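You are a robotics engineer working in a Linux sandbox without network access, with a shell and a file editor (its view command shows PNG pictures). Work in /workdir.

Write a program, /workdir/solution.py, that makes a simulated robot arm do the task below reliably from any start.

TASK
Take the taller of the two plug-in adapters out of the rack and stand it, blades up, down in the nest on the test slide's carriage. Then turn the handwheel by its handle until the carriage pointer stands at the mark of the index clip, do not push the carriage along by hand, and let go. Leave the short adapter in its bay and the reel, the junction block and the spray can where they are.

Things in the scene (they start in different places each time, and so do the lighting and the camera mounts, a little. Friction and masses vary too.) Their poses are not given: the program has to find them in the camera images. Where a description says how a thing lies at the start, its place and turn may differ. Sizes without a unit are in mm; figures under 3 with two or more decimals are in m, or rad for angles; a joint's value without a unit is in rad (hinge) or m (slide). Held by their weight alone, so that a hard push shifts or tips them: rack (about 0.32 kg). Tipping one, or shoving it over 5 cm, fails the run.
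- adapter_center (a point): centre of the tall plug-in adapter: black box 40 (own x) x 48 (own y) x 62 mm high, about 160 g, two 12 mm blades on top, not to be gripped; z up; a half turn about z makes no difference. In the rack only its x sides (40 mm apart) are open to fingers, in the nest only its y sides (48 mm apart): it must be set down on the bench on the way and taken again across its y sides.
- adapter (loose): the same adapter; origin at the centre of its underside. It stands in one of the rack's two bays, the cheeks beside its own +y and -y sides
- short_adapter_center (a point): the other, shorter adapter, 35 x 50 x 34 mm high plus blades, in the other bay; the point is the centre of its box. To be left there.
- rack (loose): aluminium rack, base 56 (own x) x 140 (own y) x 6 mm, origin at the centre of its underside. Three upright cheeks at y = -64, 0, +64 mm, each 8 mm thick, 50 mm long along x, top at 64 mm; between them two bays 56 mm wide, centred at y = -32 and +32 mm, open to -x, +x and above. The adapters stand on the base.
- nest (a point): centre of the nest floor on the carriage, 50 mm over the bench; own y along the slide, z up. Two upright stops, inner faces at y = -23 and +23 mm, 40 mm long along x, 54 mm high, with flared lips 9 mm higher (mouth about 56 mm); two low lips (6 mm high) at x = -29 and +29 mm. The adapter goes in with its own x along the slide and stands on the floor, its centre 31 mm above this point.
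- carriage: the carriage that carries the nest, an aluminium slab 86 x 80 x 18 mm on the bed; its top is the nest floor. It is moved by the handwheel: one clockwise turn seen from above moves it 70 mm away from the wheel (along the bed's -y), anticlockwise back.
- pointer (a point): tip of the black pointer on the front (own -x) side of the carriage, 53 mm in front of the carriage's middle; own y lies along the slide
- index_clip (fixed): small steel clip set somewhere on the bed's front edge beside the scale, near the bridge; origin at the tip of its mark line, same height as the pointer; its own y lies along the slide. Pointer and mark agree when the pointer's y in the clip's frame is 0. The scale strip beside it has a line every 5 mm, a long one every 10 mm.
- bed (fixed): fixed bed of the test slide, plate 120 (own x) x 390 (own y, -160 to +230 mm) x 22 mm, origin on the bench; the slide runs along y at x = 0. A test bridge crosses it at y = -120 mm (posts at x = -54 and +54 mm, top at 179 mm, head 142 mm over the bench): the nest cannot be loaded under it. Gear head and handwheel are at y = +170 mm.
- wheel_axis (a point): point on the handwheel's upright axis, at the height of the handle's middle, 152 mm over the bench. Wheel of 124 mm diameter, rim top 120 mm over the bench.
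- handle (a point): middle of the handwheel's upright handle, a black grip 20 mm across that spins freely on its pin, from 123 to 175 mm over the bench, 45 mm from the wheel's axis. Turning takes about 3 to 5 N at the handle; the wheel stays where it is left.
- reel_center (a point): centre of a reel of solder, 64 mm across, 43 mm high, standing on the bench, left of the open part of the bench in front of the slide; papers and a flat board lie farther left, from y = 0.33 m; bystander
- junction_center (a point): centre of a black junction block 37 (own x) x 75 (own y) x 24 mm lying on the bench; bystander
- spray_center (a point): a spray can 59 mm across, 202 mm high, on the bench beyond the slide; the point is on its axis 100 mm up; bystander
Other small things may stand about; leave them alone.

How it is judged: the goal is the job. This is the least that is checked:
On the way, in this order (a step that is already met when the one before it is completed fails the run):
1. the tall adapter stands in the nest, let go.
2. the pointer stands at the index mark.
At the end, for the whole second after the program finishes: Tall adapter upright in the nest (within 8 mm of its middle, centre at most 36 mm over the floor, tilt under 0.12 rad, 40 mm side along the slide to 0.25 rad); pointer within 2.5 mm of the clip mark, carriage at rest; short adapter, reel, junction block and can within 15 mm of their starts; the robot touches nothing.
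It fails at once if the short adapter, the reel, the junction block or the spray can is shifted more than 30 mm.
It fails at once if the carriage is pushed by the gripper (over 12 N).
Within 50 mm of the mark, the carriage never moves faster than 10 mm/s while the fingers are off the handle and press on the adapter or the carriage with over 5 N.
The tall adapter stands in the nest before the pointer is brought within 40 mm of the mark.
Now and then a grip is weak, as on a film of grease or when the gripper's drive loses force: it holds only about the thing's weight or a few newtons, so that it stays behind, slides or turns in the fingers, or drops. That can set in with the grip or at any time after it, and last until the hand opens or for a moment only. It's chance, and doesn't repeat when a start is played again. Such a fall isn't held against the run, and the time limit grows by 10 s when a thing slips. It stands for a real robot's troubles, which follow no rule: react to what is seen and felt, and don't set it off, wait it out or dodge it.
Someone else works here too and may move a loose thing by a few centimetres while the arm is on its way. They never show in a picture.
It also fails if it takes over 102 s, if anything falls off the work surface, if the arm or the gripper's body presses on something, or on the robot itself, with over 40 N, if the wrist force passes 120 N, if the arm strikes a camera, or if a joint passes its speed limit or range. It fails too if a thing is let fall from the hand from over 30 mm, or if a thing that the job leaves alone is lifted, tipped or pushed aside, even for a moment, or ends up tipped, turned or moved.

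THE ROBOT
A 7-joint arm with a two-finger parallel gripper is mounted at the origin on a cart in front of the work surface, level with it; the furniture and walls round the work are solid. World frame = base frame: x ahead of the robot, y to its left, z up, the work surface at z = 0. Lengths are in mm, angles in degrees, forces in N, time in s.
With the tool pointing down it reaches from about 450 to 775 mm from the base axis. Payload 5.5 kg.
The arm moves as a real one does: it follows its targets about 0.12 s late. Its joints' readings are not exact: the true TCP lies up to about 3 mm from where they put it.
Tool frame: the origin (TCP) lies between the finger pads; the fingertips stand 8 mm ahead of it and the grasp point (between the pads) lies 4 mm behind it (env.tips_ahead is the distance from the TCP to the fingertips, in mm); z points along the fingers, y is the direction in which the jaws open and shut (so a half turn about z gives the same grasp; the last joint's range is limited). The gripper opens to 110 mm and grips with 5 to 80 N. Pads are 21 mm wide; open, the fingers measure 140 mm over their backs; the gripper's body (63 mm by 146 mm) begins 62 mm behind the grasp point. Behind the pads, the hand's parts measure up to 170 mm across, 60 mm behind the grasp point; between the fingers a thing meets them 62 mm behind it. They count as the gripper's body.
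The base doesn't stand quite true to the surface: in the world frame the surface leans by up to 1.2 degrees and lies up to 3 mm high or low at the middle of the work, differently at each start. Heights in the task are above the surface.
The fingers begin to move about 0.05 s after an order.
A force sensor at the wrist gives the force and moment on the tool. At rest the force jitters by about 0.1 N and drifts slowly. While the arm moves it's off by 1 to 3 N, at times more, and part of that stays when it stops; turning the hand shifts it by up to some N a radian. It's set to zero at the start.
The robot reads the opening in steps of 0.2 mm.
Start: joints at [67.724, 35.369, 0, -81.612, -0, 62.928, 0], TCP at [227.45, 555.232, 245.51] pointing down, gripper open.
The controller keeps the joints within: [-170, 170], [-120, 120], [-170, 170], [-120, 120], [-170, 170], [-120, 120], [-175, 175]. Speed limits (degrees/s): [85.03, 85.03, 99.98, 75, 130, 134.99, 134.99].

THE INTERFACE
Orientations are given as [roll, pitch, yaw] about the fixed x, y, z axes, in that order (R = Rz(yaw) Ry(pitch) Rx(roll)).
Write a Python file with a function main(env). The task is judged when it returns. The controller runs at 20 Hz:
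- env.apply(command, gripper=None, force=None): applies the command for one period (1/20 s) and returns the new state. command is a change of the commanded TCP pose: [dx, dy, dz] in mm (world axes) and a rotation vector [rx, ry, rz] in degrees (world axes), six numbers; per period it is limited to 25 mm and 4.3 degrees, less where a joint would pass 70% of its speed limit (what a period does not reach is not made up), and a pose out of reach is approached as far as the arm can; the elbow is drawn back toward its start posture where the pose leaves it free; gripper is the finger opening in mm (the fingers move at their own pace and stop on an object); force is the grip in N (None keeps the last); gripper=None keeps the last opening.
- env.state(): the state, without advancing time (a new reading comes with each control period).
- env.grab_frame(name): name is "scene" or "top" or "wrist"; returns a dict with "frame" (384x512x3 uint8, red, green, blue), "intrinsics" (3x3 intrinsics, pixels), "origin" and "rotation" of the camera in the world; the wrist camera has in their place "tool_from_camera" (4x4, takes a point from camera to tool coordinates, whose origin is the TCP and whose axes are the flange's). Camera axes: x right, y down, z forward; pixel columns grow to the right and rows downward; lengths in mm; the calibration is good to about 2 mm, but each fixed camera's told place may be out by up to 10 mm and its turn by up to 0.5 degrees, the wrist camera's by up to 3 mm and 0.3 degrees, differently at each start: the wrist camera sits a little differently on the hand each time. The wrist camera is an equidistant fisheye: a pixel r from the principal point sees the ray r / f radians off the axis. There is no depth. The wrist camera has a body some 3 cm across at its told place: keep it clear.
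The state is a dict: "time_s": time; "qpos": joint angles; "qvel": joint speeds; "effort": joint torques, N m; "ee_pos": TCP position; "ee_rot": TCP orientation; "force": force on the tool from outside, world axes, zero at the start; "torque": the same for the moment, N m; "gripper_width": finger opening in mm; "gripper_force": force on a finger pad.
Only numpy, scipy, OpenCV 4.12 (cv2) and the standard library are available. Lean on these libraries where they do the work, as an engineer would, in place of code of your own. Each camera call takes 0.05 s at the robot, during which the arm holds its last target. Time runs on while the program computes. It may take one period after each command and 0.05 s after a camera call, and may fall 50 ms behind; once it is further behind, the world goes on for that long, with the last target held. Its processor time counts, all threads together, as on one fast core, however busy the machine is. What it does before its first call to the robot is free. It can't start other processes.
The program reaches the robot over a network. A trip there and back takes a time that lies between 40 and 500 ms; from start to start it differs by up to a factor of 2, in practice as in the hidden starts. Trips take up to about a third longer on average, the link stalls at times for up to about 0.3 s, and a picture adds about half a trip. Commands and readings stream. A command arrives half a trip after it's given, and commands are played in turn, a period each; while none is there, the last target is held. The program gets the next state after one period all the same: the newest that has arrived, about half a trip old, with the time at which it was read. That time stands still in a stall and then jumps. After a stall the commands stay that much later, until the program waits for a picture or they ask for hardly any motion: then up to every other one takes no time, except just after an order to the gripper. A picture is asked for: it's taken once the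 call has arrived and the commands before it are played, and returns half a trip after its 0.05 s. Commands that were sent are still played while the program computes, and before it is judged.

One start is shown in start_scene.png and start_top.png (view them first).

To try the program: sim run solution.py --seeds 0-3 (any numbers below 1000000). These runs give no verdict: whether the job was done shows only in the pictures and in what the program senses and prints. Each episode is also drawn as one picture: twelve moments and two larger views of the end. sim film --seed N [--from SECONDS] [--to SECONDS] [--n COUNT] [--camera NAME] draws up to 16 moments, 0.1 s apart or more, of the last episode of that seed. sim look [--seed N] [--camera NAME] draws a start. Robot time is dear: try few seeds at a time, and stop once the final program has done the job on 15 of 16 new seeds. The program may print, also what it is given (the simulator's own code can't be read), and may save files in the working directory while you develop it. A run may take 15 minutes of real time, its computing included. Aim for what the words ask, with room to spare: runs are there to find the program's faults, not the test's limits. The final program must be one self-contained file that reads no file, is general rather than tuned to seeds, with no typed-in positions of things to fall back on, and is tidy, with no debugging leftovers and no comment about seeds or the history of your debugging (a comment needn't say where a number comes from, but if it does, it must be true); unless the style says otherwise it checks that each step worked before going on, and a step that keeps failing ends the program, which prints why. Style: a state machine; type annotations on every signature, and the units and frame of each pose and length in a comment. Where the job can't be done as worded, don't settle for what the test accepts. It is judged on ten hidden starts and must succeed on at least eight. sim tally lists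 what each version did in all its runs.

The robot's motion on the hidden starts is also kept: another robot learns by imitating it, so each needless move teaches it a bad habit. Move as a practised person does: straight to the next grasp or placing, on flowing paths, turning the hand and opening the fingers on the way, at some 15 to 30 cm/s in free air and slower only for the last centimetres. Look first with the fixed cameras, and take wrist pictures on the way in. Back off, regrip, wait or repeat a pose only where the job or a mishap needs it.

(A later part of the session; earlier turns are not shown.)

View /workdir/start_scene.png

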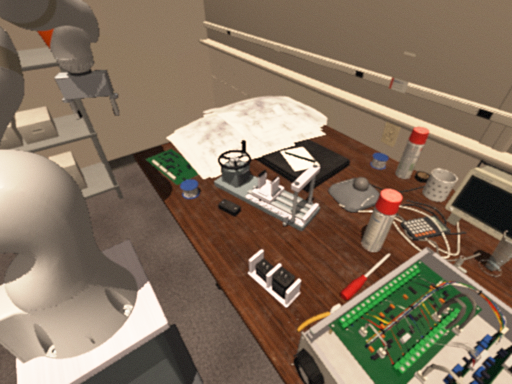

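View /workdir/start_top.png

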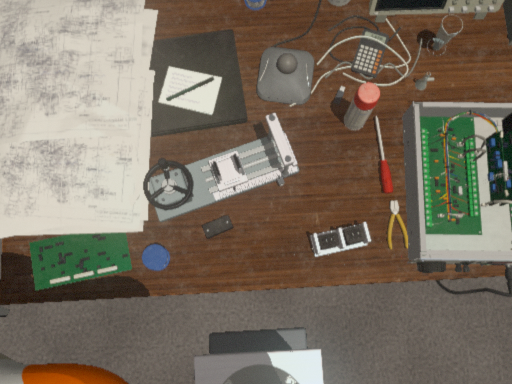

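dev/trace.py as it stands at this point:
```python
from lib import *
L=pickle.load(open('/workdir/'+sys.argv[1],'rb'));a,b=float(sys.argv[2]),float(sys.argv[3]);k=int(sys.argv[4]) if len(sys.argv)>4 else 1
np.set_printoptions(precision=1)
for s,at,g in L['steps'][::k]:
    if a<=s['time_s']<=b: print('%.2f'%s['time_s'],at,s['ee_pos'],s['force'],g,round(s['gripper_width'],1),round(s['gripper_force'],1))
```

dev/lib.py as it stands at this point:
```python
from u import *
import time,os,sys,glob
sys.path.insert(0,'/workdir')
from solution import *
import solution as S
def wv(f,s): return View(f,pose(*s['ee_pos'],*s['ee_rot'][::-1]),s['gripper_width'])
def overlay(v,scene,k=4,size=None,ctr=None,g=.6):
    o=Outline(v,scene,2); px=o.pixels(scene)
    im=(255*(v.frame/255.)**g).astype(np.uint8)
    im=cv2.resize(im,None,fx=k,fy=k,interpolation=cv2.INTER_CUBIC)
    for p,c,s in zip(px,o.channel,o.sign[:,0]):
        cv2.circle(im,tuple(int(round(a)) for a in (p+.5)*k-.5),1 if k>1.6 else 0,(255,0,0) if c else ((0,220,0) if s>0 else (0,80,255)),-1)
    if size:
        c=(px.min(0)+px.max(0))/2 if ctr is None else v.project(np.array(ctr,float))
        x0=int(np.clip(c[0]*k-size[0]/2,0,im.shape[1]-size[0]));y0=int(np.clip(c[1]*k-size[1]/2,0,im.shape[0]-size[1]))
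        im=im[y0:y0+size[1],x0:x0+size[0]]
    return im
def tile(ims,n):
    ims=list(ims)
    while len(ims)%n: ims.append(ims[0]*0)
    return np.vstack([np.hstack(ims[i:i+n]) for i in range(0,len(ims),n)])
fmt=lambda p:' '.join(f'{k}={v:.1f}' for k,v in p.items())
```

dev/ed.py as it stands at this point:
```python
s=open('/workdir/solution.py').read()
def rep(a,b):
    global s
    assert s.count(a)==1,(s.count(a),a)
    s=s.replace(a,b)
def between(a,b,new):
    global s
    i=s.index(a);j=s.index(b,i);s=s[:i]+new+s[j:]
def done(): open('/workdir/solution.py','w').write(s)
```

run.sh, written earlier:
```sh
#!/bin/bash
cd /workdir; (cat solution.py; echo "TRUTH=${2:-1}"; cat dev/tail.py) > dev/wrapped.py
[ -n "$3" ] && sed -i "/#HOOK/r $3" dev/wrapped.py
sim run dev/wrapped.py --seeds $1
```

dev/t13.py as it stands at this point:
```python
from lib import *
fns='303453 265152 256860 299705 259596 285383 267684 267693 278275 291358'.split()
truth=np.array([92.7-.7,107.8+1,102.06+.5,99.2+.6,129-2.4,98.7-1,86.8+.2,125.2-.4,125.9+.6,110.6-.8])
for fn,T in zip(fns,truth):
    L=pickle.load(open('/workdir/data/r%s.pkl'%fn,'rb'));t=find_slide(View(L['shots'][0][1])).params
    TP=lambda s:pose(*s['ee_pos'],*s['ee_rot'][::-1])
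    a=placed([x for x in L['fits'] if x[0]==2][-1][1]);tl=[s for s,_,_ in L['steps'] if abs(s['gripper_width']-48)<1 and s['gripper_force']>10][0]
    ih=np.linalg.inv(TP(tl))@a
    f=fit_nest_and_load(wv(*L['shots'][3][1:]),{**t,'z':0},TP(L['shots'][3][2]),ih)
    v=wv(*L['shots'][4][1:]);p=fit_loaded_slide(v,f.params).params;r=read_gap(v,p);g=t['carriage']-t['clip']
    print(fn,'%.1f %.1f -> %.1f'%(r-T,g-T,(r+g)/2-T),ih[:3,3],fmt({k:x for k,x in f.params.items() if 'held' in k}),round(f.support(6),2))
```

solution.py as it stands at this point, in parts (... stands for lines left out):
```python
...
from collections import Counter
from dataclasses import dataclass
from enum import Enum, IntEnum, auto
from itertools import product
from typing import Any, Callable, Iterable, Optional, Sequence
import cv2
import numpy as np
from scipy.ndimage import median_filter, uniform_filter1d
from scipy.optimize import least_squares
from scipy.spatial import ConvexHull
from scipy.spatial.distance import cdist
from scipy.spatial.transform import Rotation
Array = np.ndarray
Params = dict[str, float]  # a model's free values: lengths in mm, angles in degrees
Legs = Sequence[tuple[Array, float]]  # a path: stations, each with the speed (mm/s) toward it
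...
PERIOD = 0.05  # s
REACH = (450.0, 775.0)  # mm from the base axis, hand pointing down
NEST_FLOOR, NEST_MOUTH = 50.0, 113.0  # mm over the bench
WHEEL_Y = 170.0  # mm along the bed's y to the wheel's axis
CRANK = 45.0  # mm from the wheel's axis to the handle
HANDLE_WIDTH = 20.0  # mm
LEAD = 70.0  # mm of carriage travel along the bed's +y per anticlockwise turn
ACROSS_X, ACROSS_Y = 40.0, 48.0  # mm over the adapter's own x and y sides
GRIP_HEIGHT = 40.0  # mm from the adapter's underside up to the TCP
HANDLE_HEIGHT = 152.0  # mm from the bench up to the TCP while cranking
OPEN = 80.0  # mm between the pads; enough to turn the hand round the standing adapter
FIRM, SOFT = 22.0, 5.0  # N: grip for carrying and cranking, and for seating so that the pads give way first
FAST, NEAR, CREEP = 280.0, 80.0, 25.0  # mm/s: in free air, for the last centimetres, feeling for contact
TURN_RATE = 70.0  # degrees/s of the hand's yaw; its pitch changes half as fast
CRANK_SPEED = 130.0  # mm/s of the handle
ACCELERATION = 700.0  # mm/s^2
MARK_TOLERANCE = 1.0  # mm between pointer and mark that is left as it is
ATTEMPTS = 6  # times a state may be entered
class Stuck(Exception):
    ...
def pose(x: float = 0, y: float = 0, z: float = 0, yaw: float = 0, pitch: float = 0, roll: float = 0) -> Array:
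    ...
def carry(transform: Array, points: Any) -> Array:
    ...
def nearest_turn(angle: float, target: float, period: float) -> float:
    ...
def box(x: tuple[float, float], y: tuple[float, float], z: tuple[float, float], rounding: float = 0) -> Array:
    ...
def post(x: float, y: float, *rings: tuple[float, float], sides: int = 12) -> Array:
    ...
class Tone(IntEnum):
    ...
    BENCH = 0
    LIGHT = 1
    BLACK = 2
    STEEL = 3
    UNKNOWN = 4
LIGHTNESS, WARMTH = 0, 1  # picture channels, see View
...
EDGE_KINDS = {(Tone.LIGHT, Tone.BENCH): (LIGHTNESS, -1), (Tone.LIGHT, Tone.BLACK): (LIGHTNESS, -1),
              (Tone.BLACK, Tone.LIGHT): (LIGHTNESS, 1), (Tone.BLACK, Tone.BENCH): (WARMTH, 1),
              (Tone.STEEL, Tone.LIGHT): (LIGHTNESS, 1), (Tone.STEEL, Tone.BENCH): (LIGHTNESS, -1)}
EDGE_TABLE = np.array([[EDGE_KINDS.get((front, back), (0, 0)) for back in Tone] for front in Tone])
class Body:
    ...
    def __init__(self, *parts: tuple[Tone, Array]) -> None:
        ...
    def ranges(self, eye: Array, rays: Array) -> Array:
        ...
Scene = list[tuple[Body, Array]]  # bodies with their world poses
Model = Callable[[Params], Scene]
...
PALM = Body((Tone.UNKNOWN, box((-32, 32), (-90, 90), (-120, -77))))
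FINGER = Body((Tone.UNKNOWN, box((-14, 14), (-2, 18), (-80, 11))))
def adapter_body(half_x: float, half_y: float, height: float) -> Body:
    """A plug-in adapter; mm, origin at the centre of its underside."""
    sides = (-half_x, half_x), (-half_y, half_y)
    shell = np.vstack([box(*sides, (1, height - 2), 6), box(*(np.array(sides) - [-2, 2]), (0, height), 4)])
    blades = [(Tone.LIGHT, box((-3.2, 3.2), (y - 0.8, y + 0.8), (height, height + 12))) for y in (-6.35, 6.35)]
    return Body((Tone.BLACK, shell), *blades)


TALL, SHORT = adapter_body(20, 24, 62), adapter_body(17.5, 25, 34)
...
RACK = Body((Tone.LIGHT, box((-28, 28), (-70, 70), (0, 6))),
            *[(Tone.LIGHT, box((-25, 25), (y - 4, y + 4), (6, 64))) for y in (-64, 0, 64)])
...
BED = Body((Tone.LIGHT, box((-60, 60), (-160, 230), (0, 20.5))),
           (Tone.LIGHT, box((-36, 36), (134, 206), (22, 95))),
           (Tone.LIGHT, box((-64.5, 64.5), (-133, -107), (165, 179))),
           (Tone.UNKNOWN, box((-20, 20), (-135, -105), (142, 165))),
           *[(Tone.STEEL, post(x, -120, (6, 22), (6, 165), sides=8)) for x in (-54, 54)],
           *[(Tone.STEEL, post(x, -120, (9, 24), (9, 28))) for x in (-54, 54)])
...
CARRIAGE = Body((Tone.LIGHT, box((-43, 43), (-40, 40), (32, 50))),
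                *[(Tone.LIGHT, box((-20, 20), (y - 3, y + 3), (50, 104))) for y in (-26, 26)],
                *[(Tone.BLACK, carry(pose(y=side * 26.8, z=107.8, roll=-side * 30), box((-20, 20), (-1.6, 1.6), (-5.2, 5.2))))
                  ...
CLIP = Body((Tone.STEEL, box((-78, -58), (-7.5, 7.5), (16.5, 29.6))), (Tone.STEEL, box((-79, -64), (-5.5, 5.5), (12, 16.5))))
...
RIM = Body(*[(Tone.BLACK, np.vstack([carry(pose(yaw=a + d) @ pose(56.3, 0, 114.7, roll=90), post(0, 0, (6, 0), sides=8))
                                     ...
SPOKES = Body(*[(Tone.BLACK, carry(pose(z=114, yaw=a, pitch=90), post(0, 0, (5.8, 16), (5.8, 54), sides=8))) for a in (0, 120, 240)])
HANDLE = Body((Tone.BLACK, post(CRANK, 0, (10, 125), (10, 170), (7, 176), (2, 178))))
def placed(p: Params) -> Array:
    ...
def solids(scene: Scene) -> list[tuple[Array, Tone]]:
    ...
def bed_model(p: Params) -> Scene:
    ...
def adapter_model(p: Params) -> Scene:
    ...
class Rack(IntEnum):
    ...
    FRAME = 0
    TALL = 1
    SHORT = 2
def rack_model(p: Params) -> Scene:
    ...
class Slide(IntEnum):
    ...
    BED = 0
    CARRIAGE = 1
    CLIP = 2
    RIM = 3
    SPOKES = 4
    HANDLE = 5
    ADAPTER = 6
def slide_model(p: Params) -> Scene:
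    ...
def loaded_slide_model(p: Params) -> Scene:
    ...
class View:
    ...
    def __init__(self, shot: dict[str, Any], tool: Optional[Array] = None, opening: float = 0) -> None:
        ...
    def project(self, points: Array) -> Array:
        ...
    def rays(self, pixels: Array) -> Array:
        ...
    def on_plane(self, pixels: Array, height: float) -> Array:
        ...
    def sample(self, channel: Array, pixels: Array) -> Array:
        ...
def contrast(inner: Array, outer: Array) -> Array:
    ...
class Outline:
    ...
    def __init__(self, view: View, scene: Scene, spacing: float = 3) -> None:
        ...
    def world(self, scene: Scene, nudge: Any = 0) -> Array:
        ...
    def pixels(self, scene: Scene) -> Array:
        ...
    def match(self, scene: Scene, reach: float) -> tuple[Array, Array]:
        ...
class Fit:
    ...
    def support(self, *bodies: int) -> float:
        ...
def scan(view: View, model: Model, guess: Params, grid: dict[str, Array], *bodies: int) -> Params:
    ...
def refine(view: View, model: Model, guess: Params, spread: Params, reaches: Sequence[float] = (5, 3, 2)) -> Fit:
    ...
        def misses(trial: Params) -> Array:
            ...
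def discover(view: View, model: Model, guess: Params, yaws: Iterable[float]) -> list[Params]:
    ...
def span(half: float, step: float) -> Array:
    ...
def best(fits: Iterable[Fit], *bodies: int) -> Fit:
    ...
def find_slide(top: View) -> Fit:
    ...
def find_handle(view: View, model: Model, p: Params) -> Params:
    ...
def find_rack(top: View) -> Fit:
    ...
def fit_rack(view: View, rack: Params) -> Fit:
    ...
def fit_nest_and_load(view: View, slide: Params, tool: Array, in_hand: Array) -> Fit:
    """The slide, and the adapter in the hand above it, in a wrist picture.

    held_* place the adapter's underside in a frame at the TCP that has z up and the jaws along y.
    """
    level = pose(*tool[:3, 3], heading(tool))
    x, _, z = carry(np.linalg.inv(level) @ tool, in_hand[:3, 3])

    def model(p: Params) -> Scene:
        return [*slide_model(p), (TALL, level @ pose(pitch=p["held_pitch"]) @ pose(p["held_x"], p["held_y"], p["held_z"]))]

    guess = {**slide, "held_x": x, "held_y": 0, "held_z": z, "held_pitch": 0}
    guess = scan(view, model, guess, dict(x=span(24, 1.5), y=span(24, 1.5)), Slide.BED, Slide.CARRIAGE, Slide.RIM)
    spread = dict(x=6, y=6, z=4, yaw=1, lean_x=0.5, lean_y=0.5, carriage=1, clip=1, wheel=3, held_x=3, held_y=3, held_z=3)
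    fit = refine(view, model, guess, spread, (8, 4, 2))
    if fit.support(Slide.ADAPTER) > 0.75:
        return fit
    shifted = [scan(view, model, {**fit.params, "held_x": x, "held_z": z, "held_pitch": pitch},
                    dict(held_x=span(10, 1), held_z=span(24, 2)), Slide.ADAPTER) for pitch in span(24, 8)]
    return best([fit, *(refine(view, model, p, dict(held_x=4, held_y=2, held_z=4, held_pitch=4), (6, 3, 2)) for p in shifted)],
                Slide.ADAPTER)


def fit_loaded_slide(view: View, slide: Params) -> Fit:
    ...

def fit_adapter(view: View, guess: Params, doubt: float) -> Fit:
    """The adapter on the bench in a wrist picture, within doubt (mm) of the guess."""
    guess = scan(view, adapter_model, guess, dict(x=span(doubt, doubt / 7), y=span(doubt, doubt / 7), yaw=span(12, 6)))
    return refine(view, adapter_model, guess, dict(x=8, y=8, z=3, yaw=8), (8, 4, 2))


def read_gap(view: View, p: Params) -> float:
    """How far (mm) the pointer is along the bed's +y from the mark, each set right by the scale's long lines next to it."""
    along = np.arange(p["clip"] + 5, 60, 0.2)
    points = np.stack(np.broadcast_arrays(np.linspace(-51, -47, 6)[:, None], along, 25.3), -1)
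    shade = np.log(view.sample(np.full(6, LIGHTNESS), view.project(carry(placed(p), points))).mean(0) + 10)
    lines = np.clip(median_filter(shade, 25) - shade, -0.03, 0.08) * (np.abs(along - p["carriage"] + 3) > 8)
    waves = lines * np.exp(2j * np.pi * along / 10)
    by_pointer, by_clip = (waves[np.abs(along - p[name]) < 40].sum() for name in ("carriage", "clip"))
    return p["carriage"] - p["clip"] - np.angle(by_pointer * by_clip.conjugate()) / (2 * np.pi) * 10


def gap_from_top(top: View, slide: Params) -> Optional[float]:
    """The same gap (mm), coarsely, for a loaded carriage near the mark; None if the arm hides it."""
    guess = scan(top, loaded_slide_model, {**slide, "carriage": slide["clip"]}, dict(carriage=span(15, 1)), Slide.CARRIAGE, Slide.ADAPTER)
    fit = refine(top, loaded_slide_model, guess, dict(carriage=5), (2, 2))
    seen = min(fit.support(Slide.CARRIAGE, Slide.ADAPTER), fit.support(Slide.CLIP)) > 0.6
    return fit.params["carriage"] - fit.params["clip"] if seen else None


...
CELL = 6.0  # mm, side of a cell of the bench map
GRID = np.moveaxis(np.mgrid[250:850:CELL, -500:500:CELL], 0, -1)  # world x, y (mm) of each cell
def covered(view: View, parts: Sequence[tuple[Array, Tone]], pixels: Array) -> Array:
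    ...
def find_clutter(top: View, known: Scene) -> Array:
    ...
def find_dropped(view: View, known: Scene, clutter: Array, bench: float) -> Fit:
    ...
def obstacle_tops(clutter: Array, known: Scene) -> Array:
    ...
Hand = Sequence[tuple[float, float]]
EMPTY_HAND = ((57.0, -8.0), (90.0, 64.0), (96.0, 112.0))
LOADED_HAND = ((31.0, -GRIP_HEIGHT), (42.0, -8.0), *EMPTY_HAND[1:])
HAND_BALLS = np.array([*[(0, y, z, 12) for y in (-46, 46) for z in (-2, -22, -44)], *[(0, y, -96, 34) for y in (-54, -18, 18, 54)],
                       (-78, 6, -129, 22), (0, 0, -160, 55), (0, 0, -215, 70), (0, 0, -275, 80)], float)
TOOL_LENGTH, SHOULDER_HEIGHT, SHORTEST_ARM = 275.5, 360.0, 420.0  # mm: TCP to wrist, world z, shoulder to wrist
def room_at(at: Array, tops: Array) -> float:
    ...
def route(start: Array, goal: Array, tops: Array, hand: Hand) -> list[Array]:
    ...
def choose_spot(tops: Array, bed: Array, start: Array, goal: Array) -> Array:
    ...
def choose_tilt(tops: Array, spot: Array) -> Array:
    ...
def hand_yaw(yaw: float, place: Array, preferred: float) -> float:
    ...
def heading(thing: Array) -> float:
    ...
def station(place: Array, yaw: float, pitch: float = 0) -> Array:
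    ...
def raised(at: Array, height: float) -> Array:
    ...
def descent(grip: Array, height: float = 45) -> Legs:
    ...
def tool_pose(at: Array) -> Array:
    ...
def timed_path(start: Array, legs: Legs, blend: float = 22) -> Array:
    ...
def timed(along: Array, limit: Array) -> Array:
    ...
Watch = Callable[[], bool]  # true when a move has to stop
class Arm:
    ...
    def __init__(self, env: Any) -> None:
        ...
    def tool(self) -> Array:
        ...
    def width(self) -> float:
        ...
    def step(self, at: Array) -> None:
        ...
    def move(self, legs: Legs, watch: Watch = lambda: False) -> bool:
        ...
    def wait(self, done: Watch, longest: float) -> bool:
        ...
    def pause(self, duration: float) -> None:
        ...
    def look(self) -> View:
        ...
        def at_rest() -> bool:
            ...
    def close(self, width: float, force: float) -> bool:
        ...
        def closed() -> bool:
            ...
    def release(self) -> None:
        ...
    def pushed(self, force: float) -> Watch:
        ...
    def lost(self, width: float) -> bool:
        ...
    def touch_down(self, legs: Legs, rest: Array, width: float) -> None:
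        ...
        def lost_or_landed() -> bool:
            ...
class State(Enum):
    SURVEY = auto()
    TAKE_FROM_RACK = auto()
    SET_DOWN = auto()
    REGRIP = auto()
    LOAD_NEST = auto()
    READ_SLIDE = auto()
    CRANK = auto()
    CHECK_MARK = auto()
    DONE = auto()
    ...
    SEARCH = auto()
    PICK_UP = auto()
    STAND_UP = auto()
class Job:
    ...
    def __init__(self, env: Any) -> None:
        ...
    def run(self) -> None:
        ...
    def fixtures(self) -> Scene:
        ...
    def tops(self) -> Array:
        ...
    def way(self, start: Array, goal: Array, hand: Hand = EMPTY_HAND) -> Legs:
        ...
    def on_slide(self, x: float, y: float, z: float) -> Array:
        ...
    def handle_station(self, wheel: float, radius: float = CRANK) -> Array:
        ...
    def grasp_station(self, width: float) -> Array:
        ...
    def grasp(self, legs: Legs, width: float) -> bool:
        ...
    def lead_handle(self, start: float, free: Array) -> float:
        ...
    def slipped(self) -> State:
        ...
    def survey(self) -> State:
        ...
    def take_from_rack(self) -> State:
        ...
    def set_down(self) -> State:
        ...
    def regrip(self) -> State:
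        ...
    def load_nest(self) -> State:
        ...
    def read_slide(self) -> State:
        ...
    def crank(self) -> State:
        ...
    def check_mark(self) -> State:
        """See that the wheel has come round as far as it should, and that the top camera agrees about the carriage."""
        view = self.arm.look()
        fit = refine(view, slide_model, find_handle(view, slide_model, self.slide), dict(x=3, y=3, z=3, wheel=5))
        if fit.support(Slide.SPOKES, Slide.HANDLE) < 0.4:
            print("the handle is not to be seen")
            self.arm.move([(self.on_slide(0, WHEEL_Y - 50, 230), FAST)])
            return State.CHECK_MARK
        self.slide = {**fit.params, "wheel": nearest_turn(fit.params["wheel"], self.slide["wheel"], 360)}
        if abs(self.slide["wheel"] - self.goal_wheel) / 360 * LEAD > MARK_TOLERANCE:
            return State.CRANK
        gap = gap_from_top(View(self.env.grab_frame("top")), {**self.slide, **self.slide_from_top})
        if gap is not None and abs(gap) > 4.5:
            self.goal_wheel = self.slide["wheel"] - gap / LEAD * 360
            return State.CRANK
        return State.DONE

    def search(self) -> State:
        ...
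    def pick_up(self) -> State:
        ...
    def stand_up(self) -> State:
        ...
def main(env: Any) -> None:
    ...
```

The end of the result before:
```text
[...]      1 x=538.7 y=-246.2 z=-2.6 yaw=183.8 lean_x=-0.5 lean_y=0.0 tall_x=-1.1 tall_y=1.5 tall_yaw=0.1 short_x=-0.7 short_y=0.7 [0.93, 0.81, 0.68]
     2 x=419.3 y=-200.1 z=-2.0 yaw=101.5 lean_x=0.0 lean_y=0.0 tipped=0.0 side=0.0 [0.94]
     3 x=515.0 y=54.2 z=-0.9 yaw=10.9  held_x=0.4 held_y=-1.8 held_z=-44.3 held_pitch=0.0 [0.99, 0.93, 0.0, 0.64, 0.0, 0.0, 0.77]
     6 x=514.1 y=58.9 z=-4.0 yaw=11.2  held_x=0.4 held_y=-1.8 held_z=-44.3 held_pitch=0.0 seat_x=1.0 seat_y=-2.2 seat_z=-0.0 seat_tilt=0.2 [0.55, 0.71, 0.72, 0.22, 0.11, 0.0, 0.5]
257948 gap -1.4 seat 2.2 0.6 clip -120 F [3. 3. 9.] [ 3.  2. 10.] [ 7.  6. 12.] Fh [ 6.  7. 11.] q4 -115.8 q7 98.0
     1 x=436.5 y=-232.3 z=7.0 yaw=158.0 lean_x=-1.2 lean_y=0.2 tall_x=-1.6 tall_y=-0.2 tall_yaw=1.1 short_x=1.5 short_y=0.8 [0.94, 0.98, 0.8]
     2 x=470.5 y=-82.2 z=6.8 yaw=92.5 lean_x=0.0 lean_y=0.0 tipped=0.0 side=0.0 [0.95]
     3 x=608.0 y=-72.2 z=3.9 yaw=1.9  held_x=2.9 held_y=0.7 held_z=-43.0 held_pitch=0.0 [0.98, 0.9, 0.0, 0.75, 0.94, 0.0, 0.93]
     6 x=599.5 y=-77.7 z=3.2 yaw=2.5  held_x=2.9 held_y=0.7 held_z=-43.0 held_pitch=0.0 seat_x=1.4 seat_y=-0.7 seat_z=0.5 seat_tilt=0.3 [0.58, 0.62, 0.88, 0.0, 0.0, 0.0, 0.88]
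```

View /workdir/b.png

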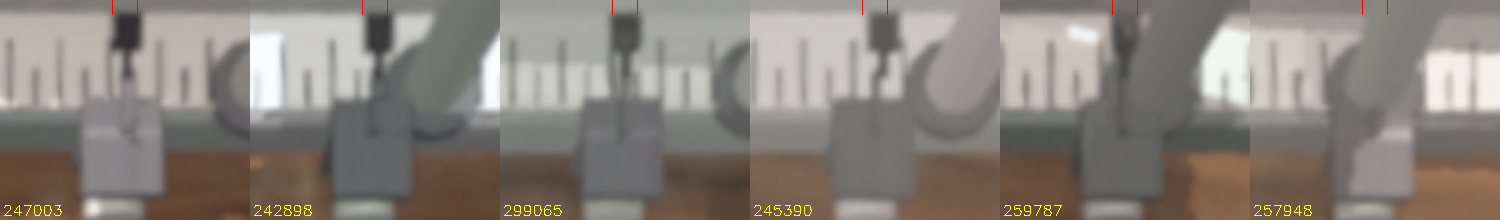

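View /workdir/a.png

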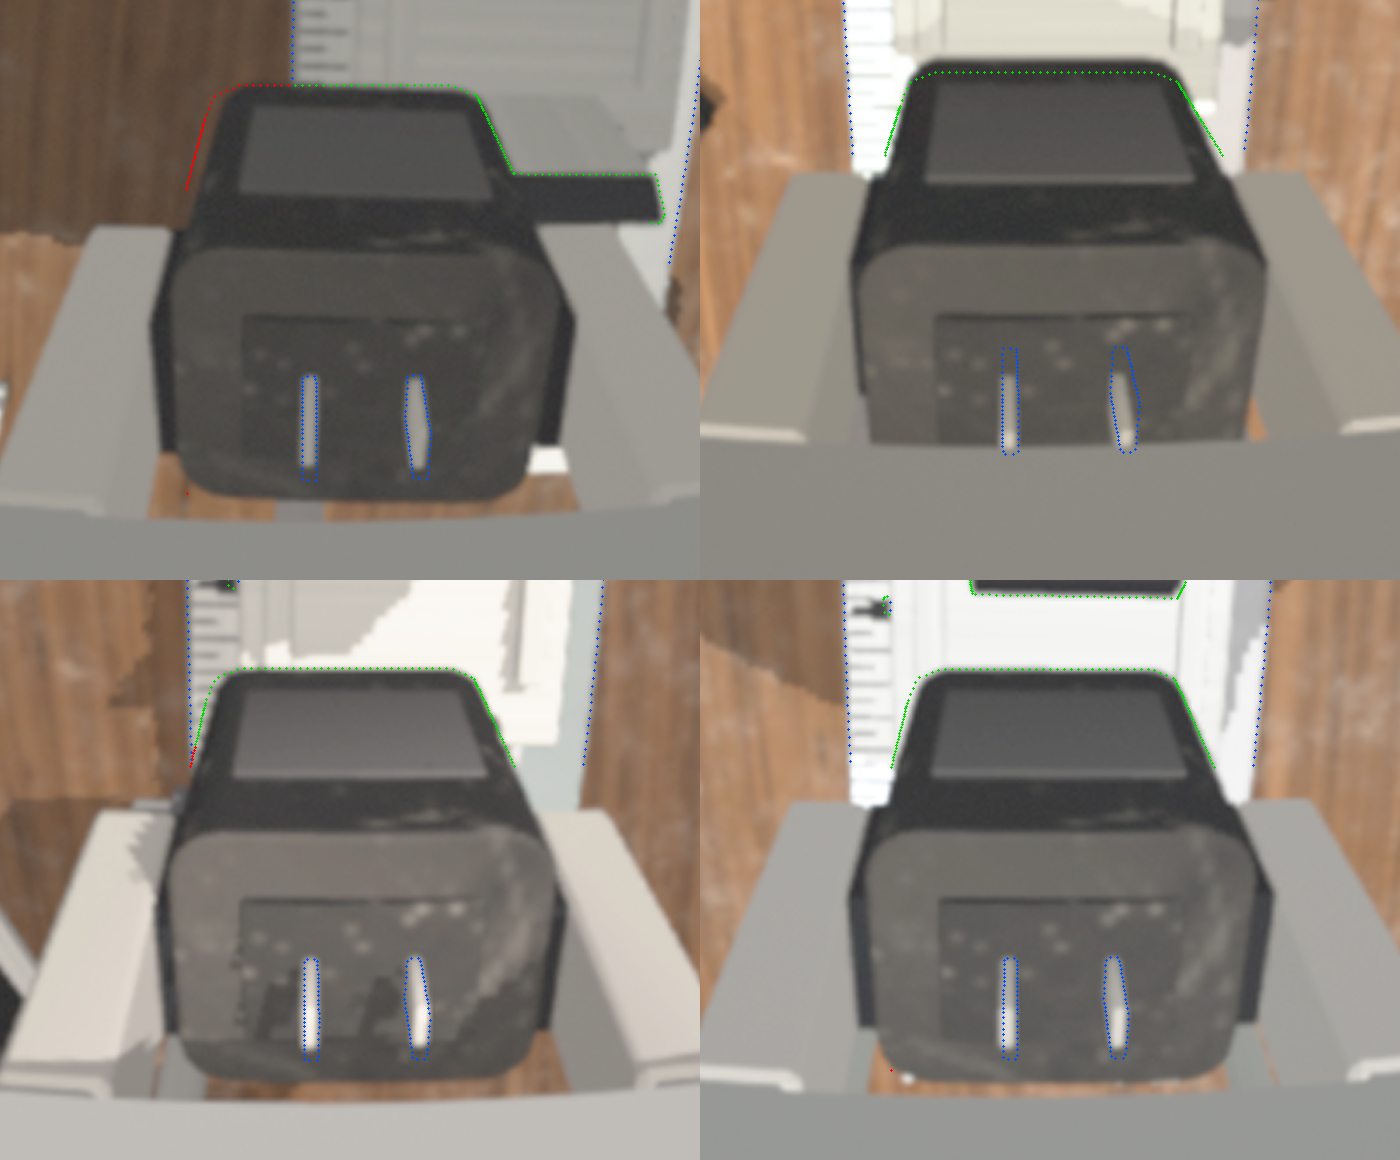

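```bash
cd /workdir/dev; python3 trace.py data/r247003.pkl 18.3 21.5 2; cat > t14.py <<'E'
from lib import *
fns='303453 265152 299705 285383 267684 267693 247003 242898 299065 245390 259787 257948'.split()
D=[]
for fn in fns:
    L=pickle.load(open('/workdir/data/r%s.pkl'%fn,'rb'))
    x=[x for x in L['fits'] if x[0]==2][-1];D.append((wv(*L['shots'][2][1:]),{'tipped':0,'side':0,**x[1]}))
    x=[x for x in L['fits'] if x[0]==3][0];T=x[2][6][1];D.append((wv(*L['shots'][3][1:]),dict(x=T[0,3],y=T[1,3],z=T[2,3],yaw=heading(T),lean_x=0,lean_y=0,tipped=0,side=0)))
def build(hx,hy,r,c,cb,bw,bt,by,bh,H):
    sides=(-hx,hx),(-hy,hy)
    shell=np.vstack([box(*sides,(cb,H-c),r),box(*(np.array(sides)-[-c,c]),(cb,H),max(r-c,1)),box(*(np.array(sides)-[-cb,cb]),(0,H-c),max(r-cb,1))])
    S.TALL=Body((Tone.BLACK,shell),*[(Tone.LIGHT,box((-bw,bw),(y-bt,y+bt),(62,62+bh))) for y in(-by,by)])
def cost(Q):
    build(**Q);c=[]
    for v,p in D:
        p=refine(v,adapter_model,p,dict(x=3,y=3,z=1.5,yaw=1),(4,2)).params
        sc=adapter_model(p);o=Outline(v,sc,2);e,st=o.match(sc,3);m=((o.pixels(sc)-e)*o.normal).sum(1)
        c.append(np.where(st>.12,np.minimum(abs(m),2),2).mean())
    return np.mean(c)
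Q=dict(hx=20,hy=24,r=6,c=2,cb=1.5,bw=3.2,bt=.8,by=6.35,bh=12,H=62);c0=cost(Q);print(c0)
for st in(1,1,1,.5,.5):
    for k in 'r c cb bh bw bt by'.split():
        for s in(1,-1):
            T={**Q,k:Q[k]+s*st*(.2 if k in('bw','bt','by') else 1)}
            if T[k]<.2: continue
            c=cost(T)
            if c<c0:Q,c0=T,c;break
    print(round(c0,3),Q,flush=True)
build(**Q);ims=[]
for v,p in D[:6]:
    p=refine(v,adapter_model,p,dict(x=3,y=3,z=1.5,yaw=1),(4,2)).params;ims.append(overlay(v,adapter_model(p),3.5,(520,520),[p['x'],p['y'],p['z']+38]))
save('../a.png',tile(ims,3))
E
python3 t14.py
```

View /workdir/a.png

```text
18.32 [561.4 151.9 148.9 -95.4   0. ] [561.4 151.9 164.8] [ 0.3  0.  -0.1] 56.0 55.9 0.0
18.43 [561.4 151.9 148.  -95.4   0. ] [561.4 151.9 156.9] [ 0.3 -0.3 -0.4] 0.0 55.9 0.0
18.52 [561.4 151.9 148.  -95.4   0. ] [561.4 151.9 150.7] [ 0.3 -0.5 -1.2] 0.0 55.9 0.0
18.54 [561.4 151.9 148.  -95.4   0. ] [561.4 151.9 150. ] [ 0.3 -0.5 -0.3] 0.0 55.9 0.0
18.73 [561.4 151.9 148.  -95.4   0. ] [561.2 151.9 148. ] [-32.2  -8.   17. ] 0.0 19.6 21.5
18.82 [561.4 151.9 148.  -95.4   0. ] [560.8 151.8 148.1] [-11.4  -2.7  12.1] 0.0 19.6 22.0
18.91 [560.6 155.4 148.  -95.4   0. ] [560.8 151.8 148.1] [-11.5  -2.7  12. ] 0.0 19.6 22.0
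19.02 [559.7 165.8 148.  -95.4   0. ] [560.8 151.8 148.1] [-11.6  -2.8  12.1] 0.0 19.6 22.0
19.08 [562.6 178.5 148.  -95.4   0. ] [560.8 151.9 148.1] [-10.8  -5.6  12.4] 0.0 19.6 22.0
19.23 [569.2 189.8 148.2 -95.4   0. ] [559.9 156.9 148. ] [-10.6  -6.9  10.9] 0.0 19.6 22.0
19.32 [578.7 198.7 148.4 -95.4   0. ] [560.  167.3 148. ] [-10.4  -3.1   7.9] 0.0 19.6 22.0
19.40 [590.4 204.5 148.6 -95.4   0. ] [562.2 176.5 148. ] [-10.6  -0.9   4.7] 0.0 19.6 22.0
19.50 [603.2 206.7 148.9 -95.4   0. ] [568.2 187.9 148.1] [-8.4  1.   0.7] 0.0 19.6 22.0
19.62 [616.2 205.1 149.1 -95.4   0. ] [578.8 198.4 148.2] [-6.6  2.1 -4.4] 0.0 19.6 22.0
19.68 [628.2 200.  149.4 -95.4   0. ] [586.3 202.6 148.2] [-5.7  2.5 -6.7] 0.0 19.6 22.0
19.80 [638.2 191.5 149.6 -95.4   0. ] [600.9 206.1 148.4] [ -3.3   3.5 -10.3] 0.0 19.6 22.0
19.91 [645.5 180.6 149.7 -95.4   0. ] [614.7 205.  148.6] [ -2.6   4.2 -11.8] 0.0 19.6 22.0
20.02 [649.3 168.  149.8 -95.4   0. ] [628.5 199.1 148.9] [ -1.1   6.3 -12.4] 0.0 19.6 22.0
20.12 [649.4 154.9 149.8 -95.4   0. ] [637.6 191.3 149. ] [  2.4   6.9 -13.5] 0.0 19.6 22.1
20.23 [645.8 142.3 149.7 -95.4   0. ] [645.2 179.5 149.2] [  4.9   6.7 -13. ] 0.0 19.6 22.1
20.32 [638.7 131.2 149.5 -95.4   0. ] [648.8 166.9 149.3] [  6.2   4.8 -12.8] 0.0 19.6 22.1
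20.42 [628.8 122.6 149.3 -95.4   0. ] [648.7 154.9 149.3] [  6.6   2.7 -12.8] 0.0 19.6 22.1
20.52 [616.9 117.2 149.1 -95.4   0. ] [644.6 141.4 149.2] [  5.    2.1 -10.7] 0.0 19.6 22.1
20.62 [603.9 115.5 148.8 -95.4   0. ] [637.4 130.7 149.2] [ 4.4  0.8 -8.3] 0.0 19.6 22.1
20.72 [590.9 117.5 148.5 -95.4   0. ] [628.4 123.2 149.1] [ 3.5  1.7 -7.2] 0.0 19.6 22.1
20.82 [578.9 123.1 148.2 -95.4   0. ] [616.7 117.9 149. ] [ 4.2  0.8 -4.4] 0.0 19.6 22.1
20.92 [569.1 132.  148.  -95.4   0. ] [604.  116.3 148.8] [ 4.1  0.2 -2.4] 0.0 19.6 22.1
21.02 [562.2 143.2 147.9 -95.4   0. ] [590.2 118.6 148.6] [ 4.  -2.3  0.5] 0.0 19.6 22.1
21.12 [558.8 156.  147.8 -95.4   0. ] [578.7 124.4 148.4] [ 3.2 -4.   3.1] 0.0 19.6 22.1
21.23 [559.2 169.1 147.8 -95.4   0. ] [569.2 133.2 148.3] [ 0.4 -5.9  5.9] 0.0 19.6 22.1
21.32 [563.2 181.6 147.8 -95.4   0. ] [562.7 144.5 148.1] [-1.2 -5.9  6.9] 0.0 19.6 22.0
21.40 [569.3 190.2 147.9 -95.4   0. ] [560.  153.9 148. ] [-3.  -5.3  8.4] 0.0 19.6 22.0
0.5299894587706776
0.394 {'hx': 20, 'hy': 24, 'r': 7, 'c': 2, 'cb': 1.5, 'bw': 3.0, 'bt': 0.8, 'by': 6.55, 'bh': 11, 'H': 62}
0.38 {'hx': 20, 'hy': 24, 'r': 7, 'c': 2, 'cb': 0.5, 'bw': 3.0, 'bt': 0.8, 'by': 6.55, 'bh': 10, 'H': 62}
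0.377 {'hx': 20, 'hy': 24, 'r': 6, 'c': 2, 'cb': 0.5, 'bw': 3.0, 'bt': 0.8, 'by': 6.55, 'bh': 10, 'H': 62}
0.36 {'hx': 20, 'hy': 24, 'r': 6.5, 'c': 2, 'cb': 0.5, 'bw': 2.9, 'bt': 0.8, 'by': 6.55, 'bh': 10.5, 'H': 62}
0.36 {'hx': 20, 'hy': 24, 'r': 6.5, 'c': 2, 'cb': 0.5, 'bw': 2.9, 'bt': 0.8, 'by': 6.55, 'bh': 10.5, 'H': 62}
```

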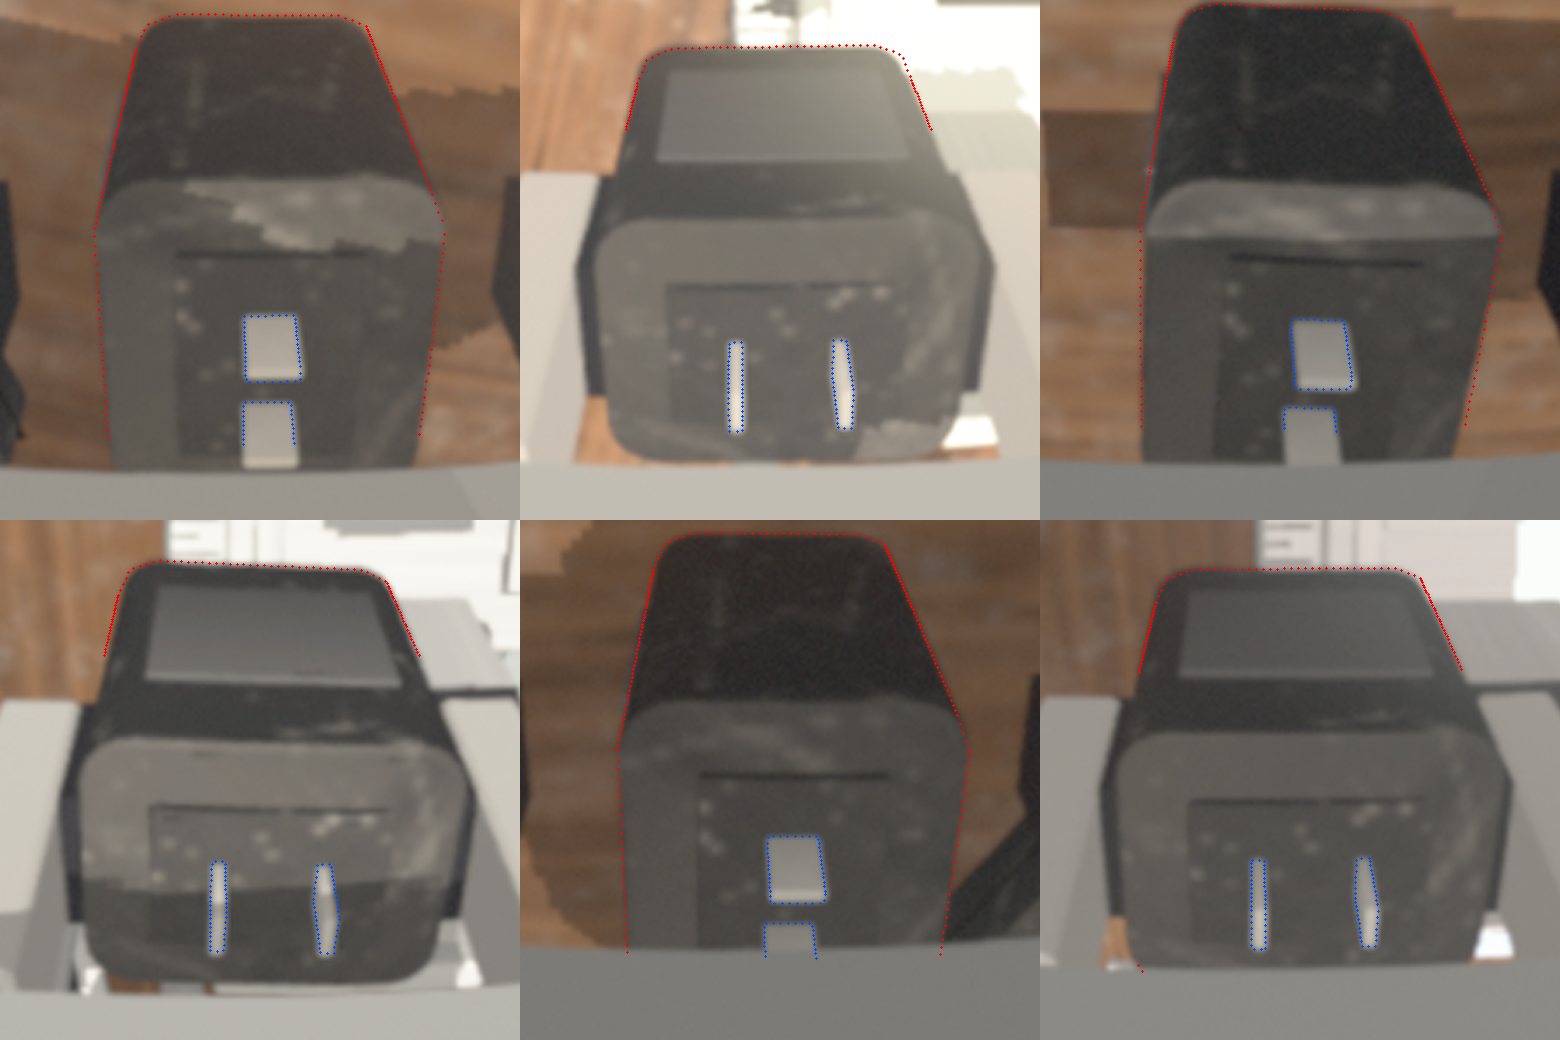

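```bash
cd /workdir/dev; python3 - <<'E'
from ed import *
rep("box(*sides, (1, height - 2), 6), box(*(np.array(sides) - [-2, 2]), (0, height), 4)","box(*sides, (0.5, height - 2), 6.5), box(*(np.array(sides) - [-2, 2]), (0, height), 4.5)")
rep("box((-3.2, 3.2), (y - 0.8, y + 0.8), (height, height + 12))) for y in (-6.35, 6.35)","box((-2.9, 2.9), (y - 0.8, y + 0.8), (height, height + 10.5))) for y in (-6.5, 6.5)")
between("def read_gap","def gap_from_top",'''def read_gap(view: View, p: Params) -> float:
    """How far (mm) the pointer is along the bed's +y from the mark.

    The clip is seen far off and aslant, so its place is set right by the scale's long lines next to it.
    """
    along = p["clip"] + np.arange(5, 45, 0.2)
    points = np.stack(np.broadcast_arrays(np.linspace(-51, -47, 6)[:, None], along, 25.3), -1)
    shade = np.log(view.sample(np.full(6, LIGHTNESS), view.project(carry(placed(p), points))).mean(0) + 10)
    lines = np.clip(median_filter(shade, 25, mode="nearest") - shade, -0.03, 0.08)
    misplaced = np.angle(lines @ np.exp(2j * np.pi * along / 10)) / (2 * np.pi) * 10
    return p["carriage"] - (p["clip"] - misplaced)


''')
rep("abs(gap) > 4.5","abs(gap) > 7")
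rep("fit.support(Slide.CLIP)) > 0.6","fit.support(Slide.CLIP)) > 0.65")
rep("x=span(24, 1.5), y=span(24, 1.5)","x=span(30, 1.5), y=span(30, 1.5)")
rep("if fit.support(Slide.ADAPTER) > 0.75:","if fit.support(Slide.ADAPTER) > 0.68:")
done()
E
sed -i "s/291358'.split/291358 247003 242898 299065 245390 259787 257948'.split/; s/110.6-.8\])/110.6-.8,80.8-.4,101.9-.5,81.5-.3,108.7-1.5,108.3-.3,137.5-1.4])/" t13.py; python3 t13.py
cat > hookA.txt <<'E'
    _ap = e.apply; inj = dict(n=0, left=0)
    def apply(c, g=None, f=None):
        a = job.arm
        if inj['n'] < len(WHEN) and g == 0 and WHEN[inj['n']](job, a):
            inj['n'] += 1; inj['left'] = 4; inj['w'] = a.width + 5; print('INJECT', a.at.round())
        if inj['left']:
            inj['left'] -= 1; g = inj['w'] if g == 0 else g
        return _ap(c, g, f)
    e.apply = apply
E
mk(){ (echo "    WHEN = [$1]"; cat hookA.txt) > hook.txt; }
mk "lambda j,a: j.visits[State.SET_DOWN]==1 and a.at[2]>55, lambda j,a: j.visits[State.LOAD_NEST]==1 and a.at[2]>60"; ./run.sh 17 0 dev/hook.txt
mk "lambda j,a: j.visits[State.SET_DOWN]==1 and a.at[3]<j.slide['yaw']-160"; ./run.sh 18 0 dev/hook.txt
```

```text
303453 -0.6 -0.1 -> -0.4 [-0.03  0.09 40.02] held_x=2.8 held_y=-0.7 held_z=-39.4 held_pitch=0.0 0.93
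265152 -0.7 -1.0 -> -0.8 [-0.02  0.01 40.  ] held_x=0.7 held_y=1.3 held_z=-36.9 held_pitch=0.0 0.84
256860 -1.2 -0.6 -> -0.9 [-0.02  0.02 40.  ] held_x=-1.0 held_y=0.8 held_z=-39.8 held_pitch=0.0 0.67
299705 -0.5 -0.1 -> -0.3 [-0.01  0.02 40.  ] held_x=-0.7 held_y=1.3 held_z=-39.8 held_pitch=0.0 0.97
259596 0.0 -1.4 -> -0.7 [-1.31 -2.59 34.58] held_x=-1.4 held_y=1.8 held_z=-34.3 held_pitch=0.0 0.86
285383 -0.2 0.5 -> 0.2 [ 0.89 -4.02 32.84] held_x=0.3 held_y=2.2 held_z=-31.3 held_pitch=0.0 0.83
267684 -0.0 -1.2 -> -0.6 [ 0.01  0.01 39.89] held_x=-0.5 held_y=-0.1 held_z=-37.8 held_pitch=0.0 0.82
267693 -0.4 -1.1 -> -0.8 [ 1.5  -2.24 33.39] held_x=1.5 held_y=0.1 held_z=-33.0 held_pitch=0.0 0.99
278275 -1.1 -0.8 -> -0.9 [ 0.8  -4.44 34.03] held_x=0.5 held_y=2.5 held_z=-33.3 held_pitch=0.0 0.94
291358 0.1 -1.0 -> -0.5 [ 2.53 -3.06 32.41] held_x=2.2 held_y=-0.5 held_z=-30.7 held_pitch=0.0 0.89
247003 -0.5 -0.0 -> -0.2 [ 0.04 -0.02 40.01] held_x=0.3 held_y=1.8 held_z=-40.2 held_pitch=0.0 0.85
242898 -1.0 0.3 -> -0.3 [-0.2  -2.13 39.62] held_x=0.4 held_y=0.8 held_z=-40.4 held_pitch=0.0 0.83
299065 -0.1 -0.5 -> -0.3 [ 0.55 -4.39 39.69] held_x=0.3 held_y=2.6 held_z=-38.6 held_pitch=0.0 0.99
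245390 0.4 2.6 -> 1.5 [ 2.14 -4.35 39.81] held_x=2.5 held_y=1.8 held_z=-39.9 held_pitch=0.0 0.99
259787 -0.5 -2.0 -> -1.2 [ 0.32 -1.27 44.42] held_x=0.4 held_y=-1.6 held_z=-44.3 held_pitch=0.0 0.9
257948 1.1 4.3 -> 2.7 [ 2.43 -4.35 42.15] held_x=2.7 held_y=0.7 held_z=-42.2 held_pitch=0.0 0.97
seed 17: stopped at 8.20 s: the force at the wrist passed 120 N (8.2 s, 0.47 s of it while the program computed)
  peaks (forces smoothed over 0.04 s; joint_speed as a share of its limit): {'wrist_N': 132.33, 'joint_speed': 0.41}
  printed:
      0.0 s  SURVEY
    data/r271284.pkl
      0.0 s  TAKE_FROM_RACK
      5.9 s  SET_DOWN
    INJECT [ 430. -271.   59. -120.    0.]
    the adapter slipped
seed 17 drawn, picture: /workdir/pics/film_33_17.png
1 run
seed 18: ran (7.52 s, 0.39 s of it while the program computed)
  peaks (forces smoothed over 0.04 s; joint_speed as a share of its limit): {'wrist_N': 4.9, 'joint_speed': 0.4}
  printed:
      0.0 s  SURVEY
    data/r231219.pkl
      0.0 s  TAKE_FROM_RACK
      6.0 s  SET_DOWN
    stopped there is no room on the bench to change the grip
seed 18 drawn, picture: /workdir/pics/film_34_18.png
1 run
```

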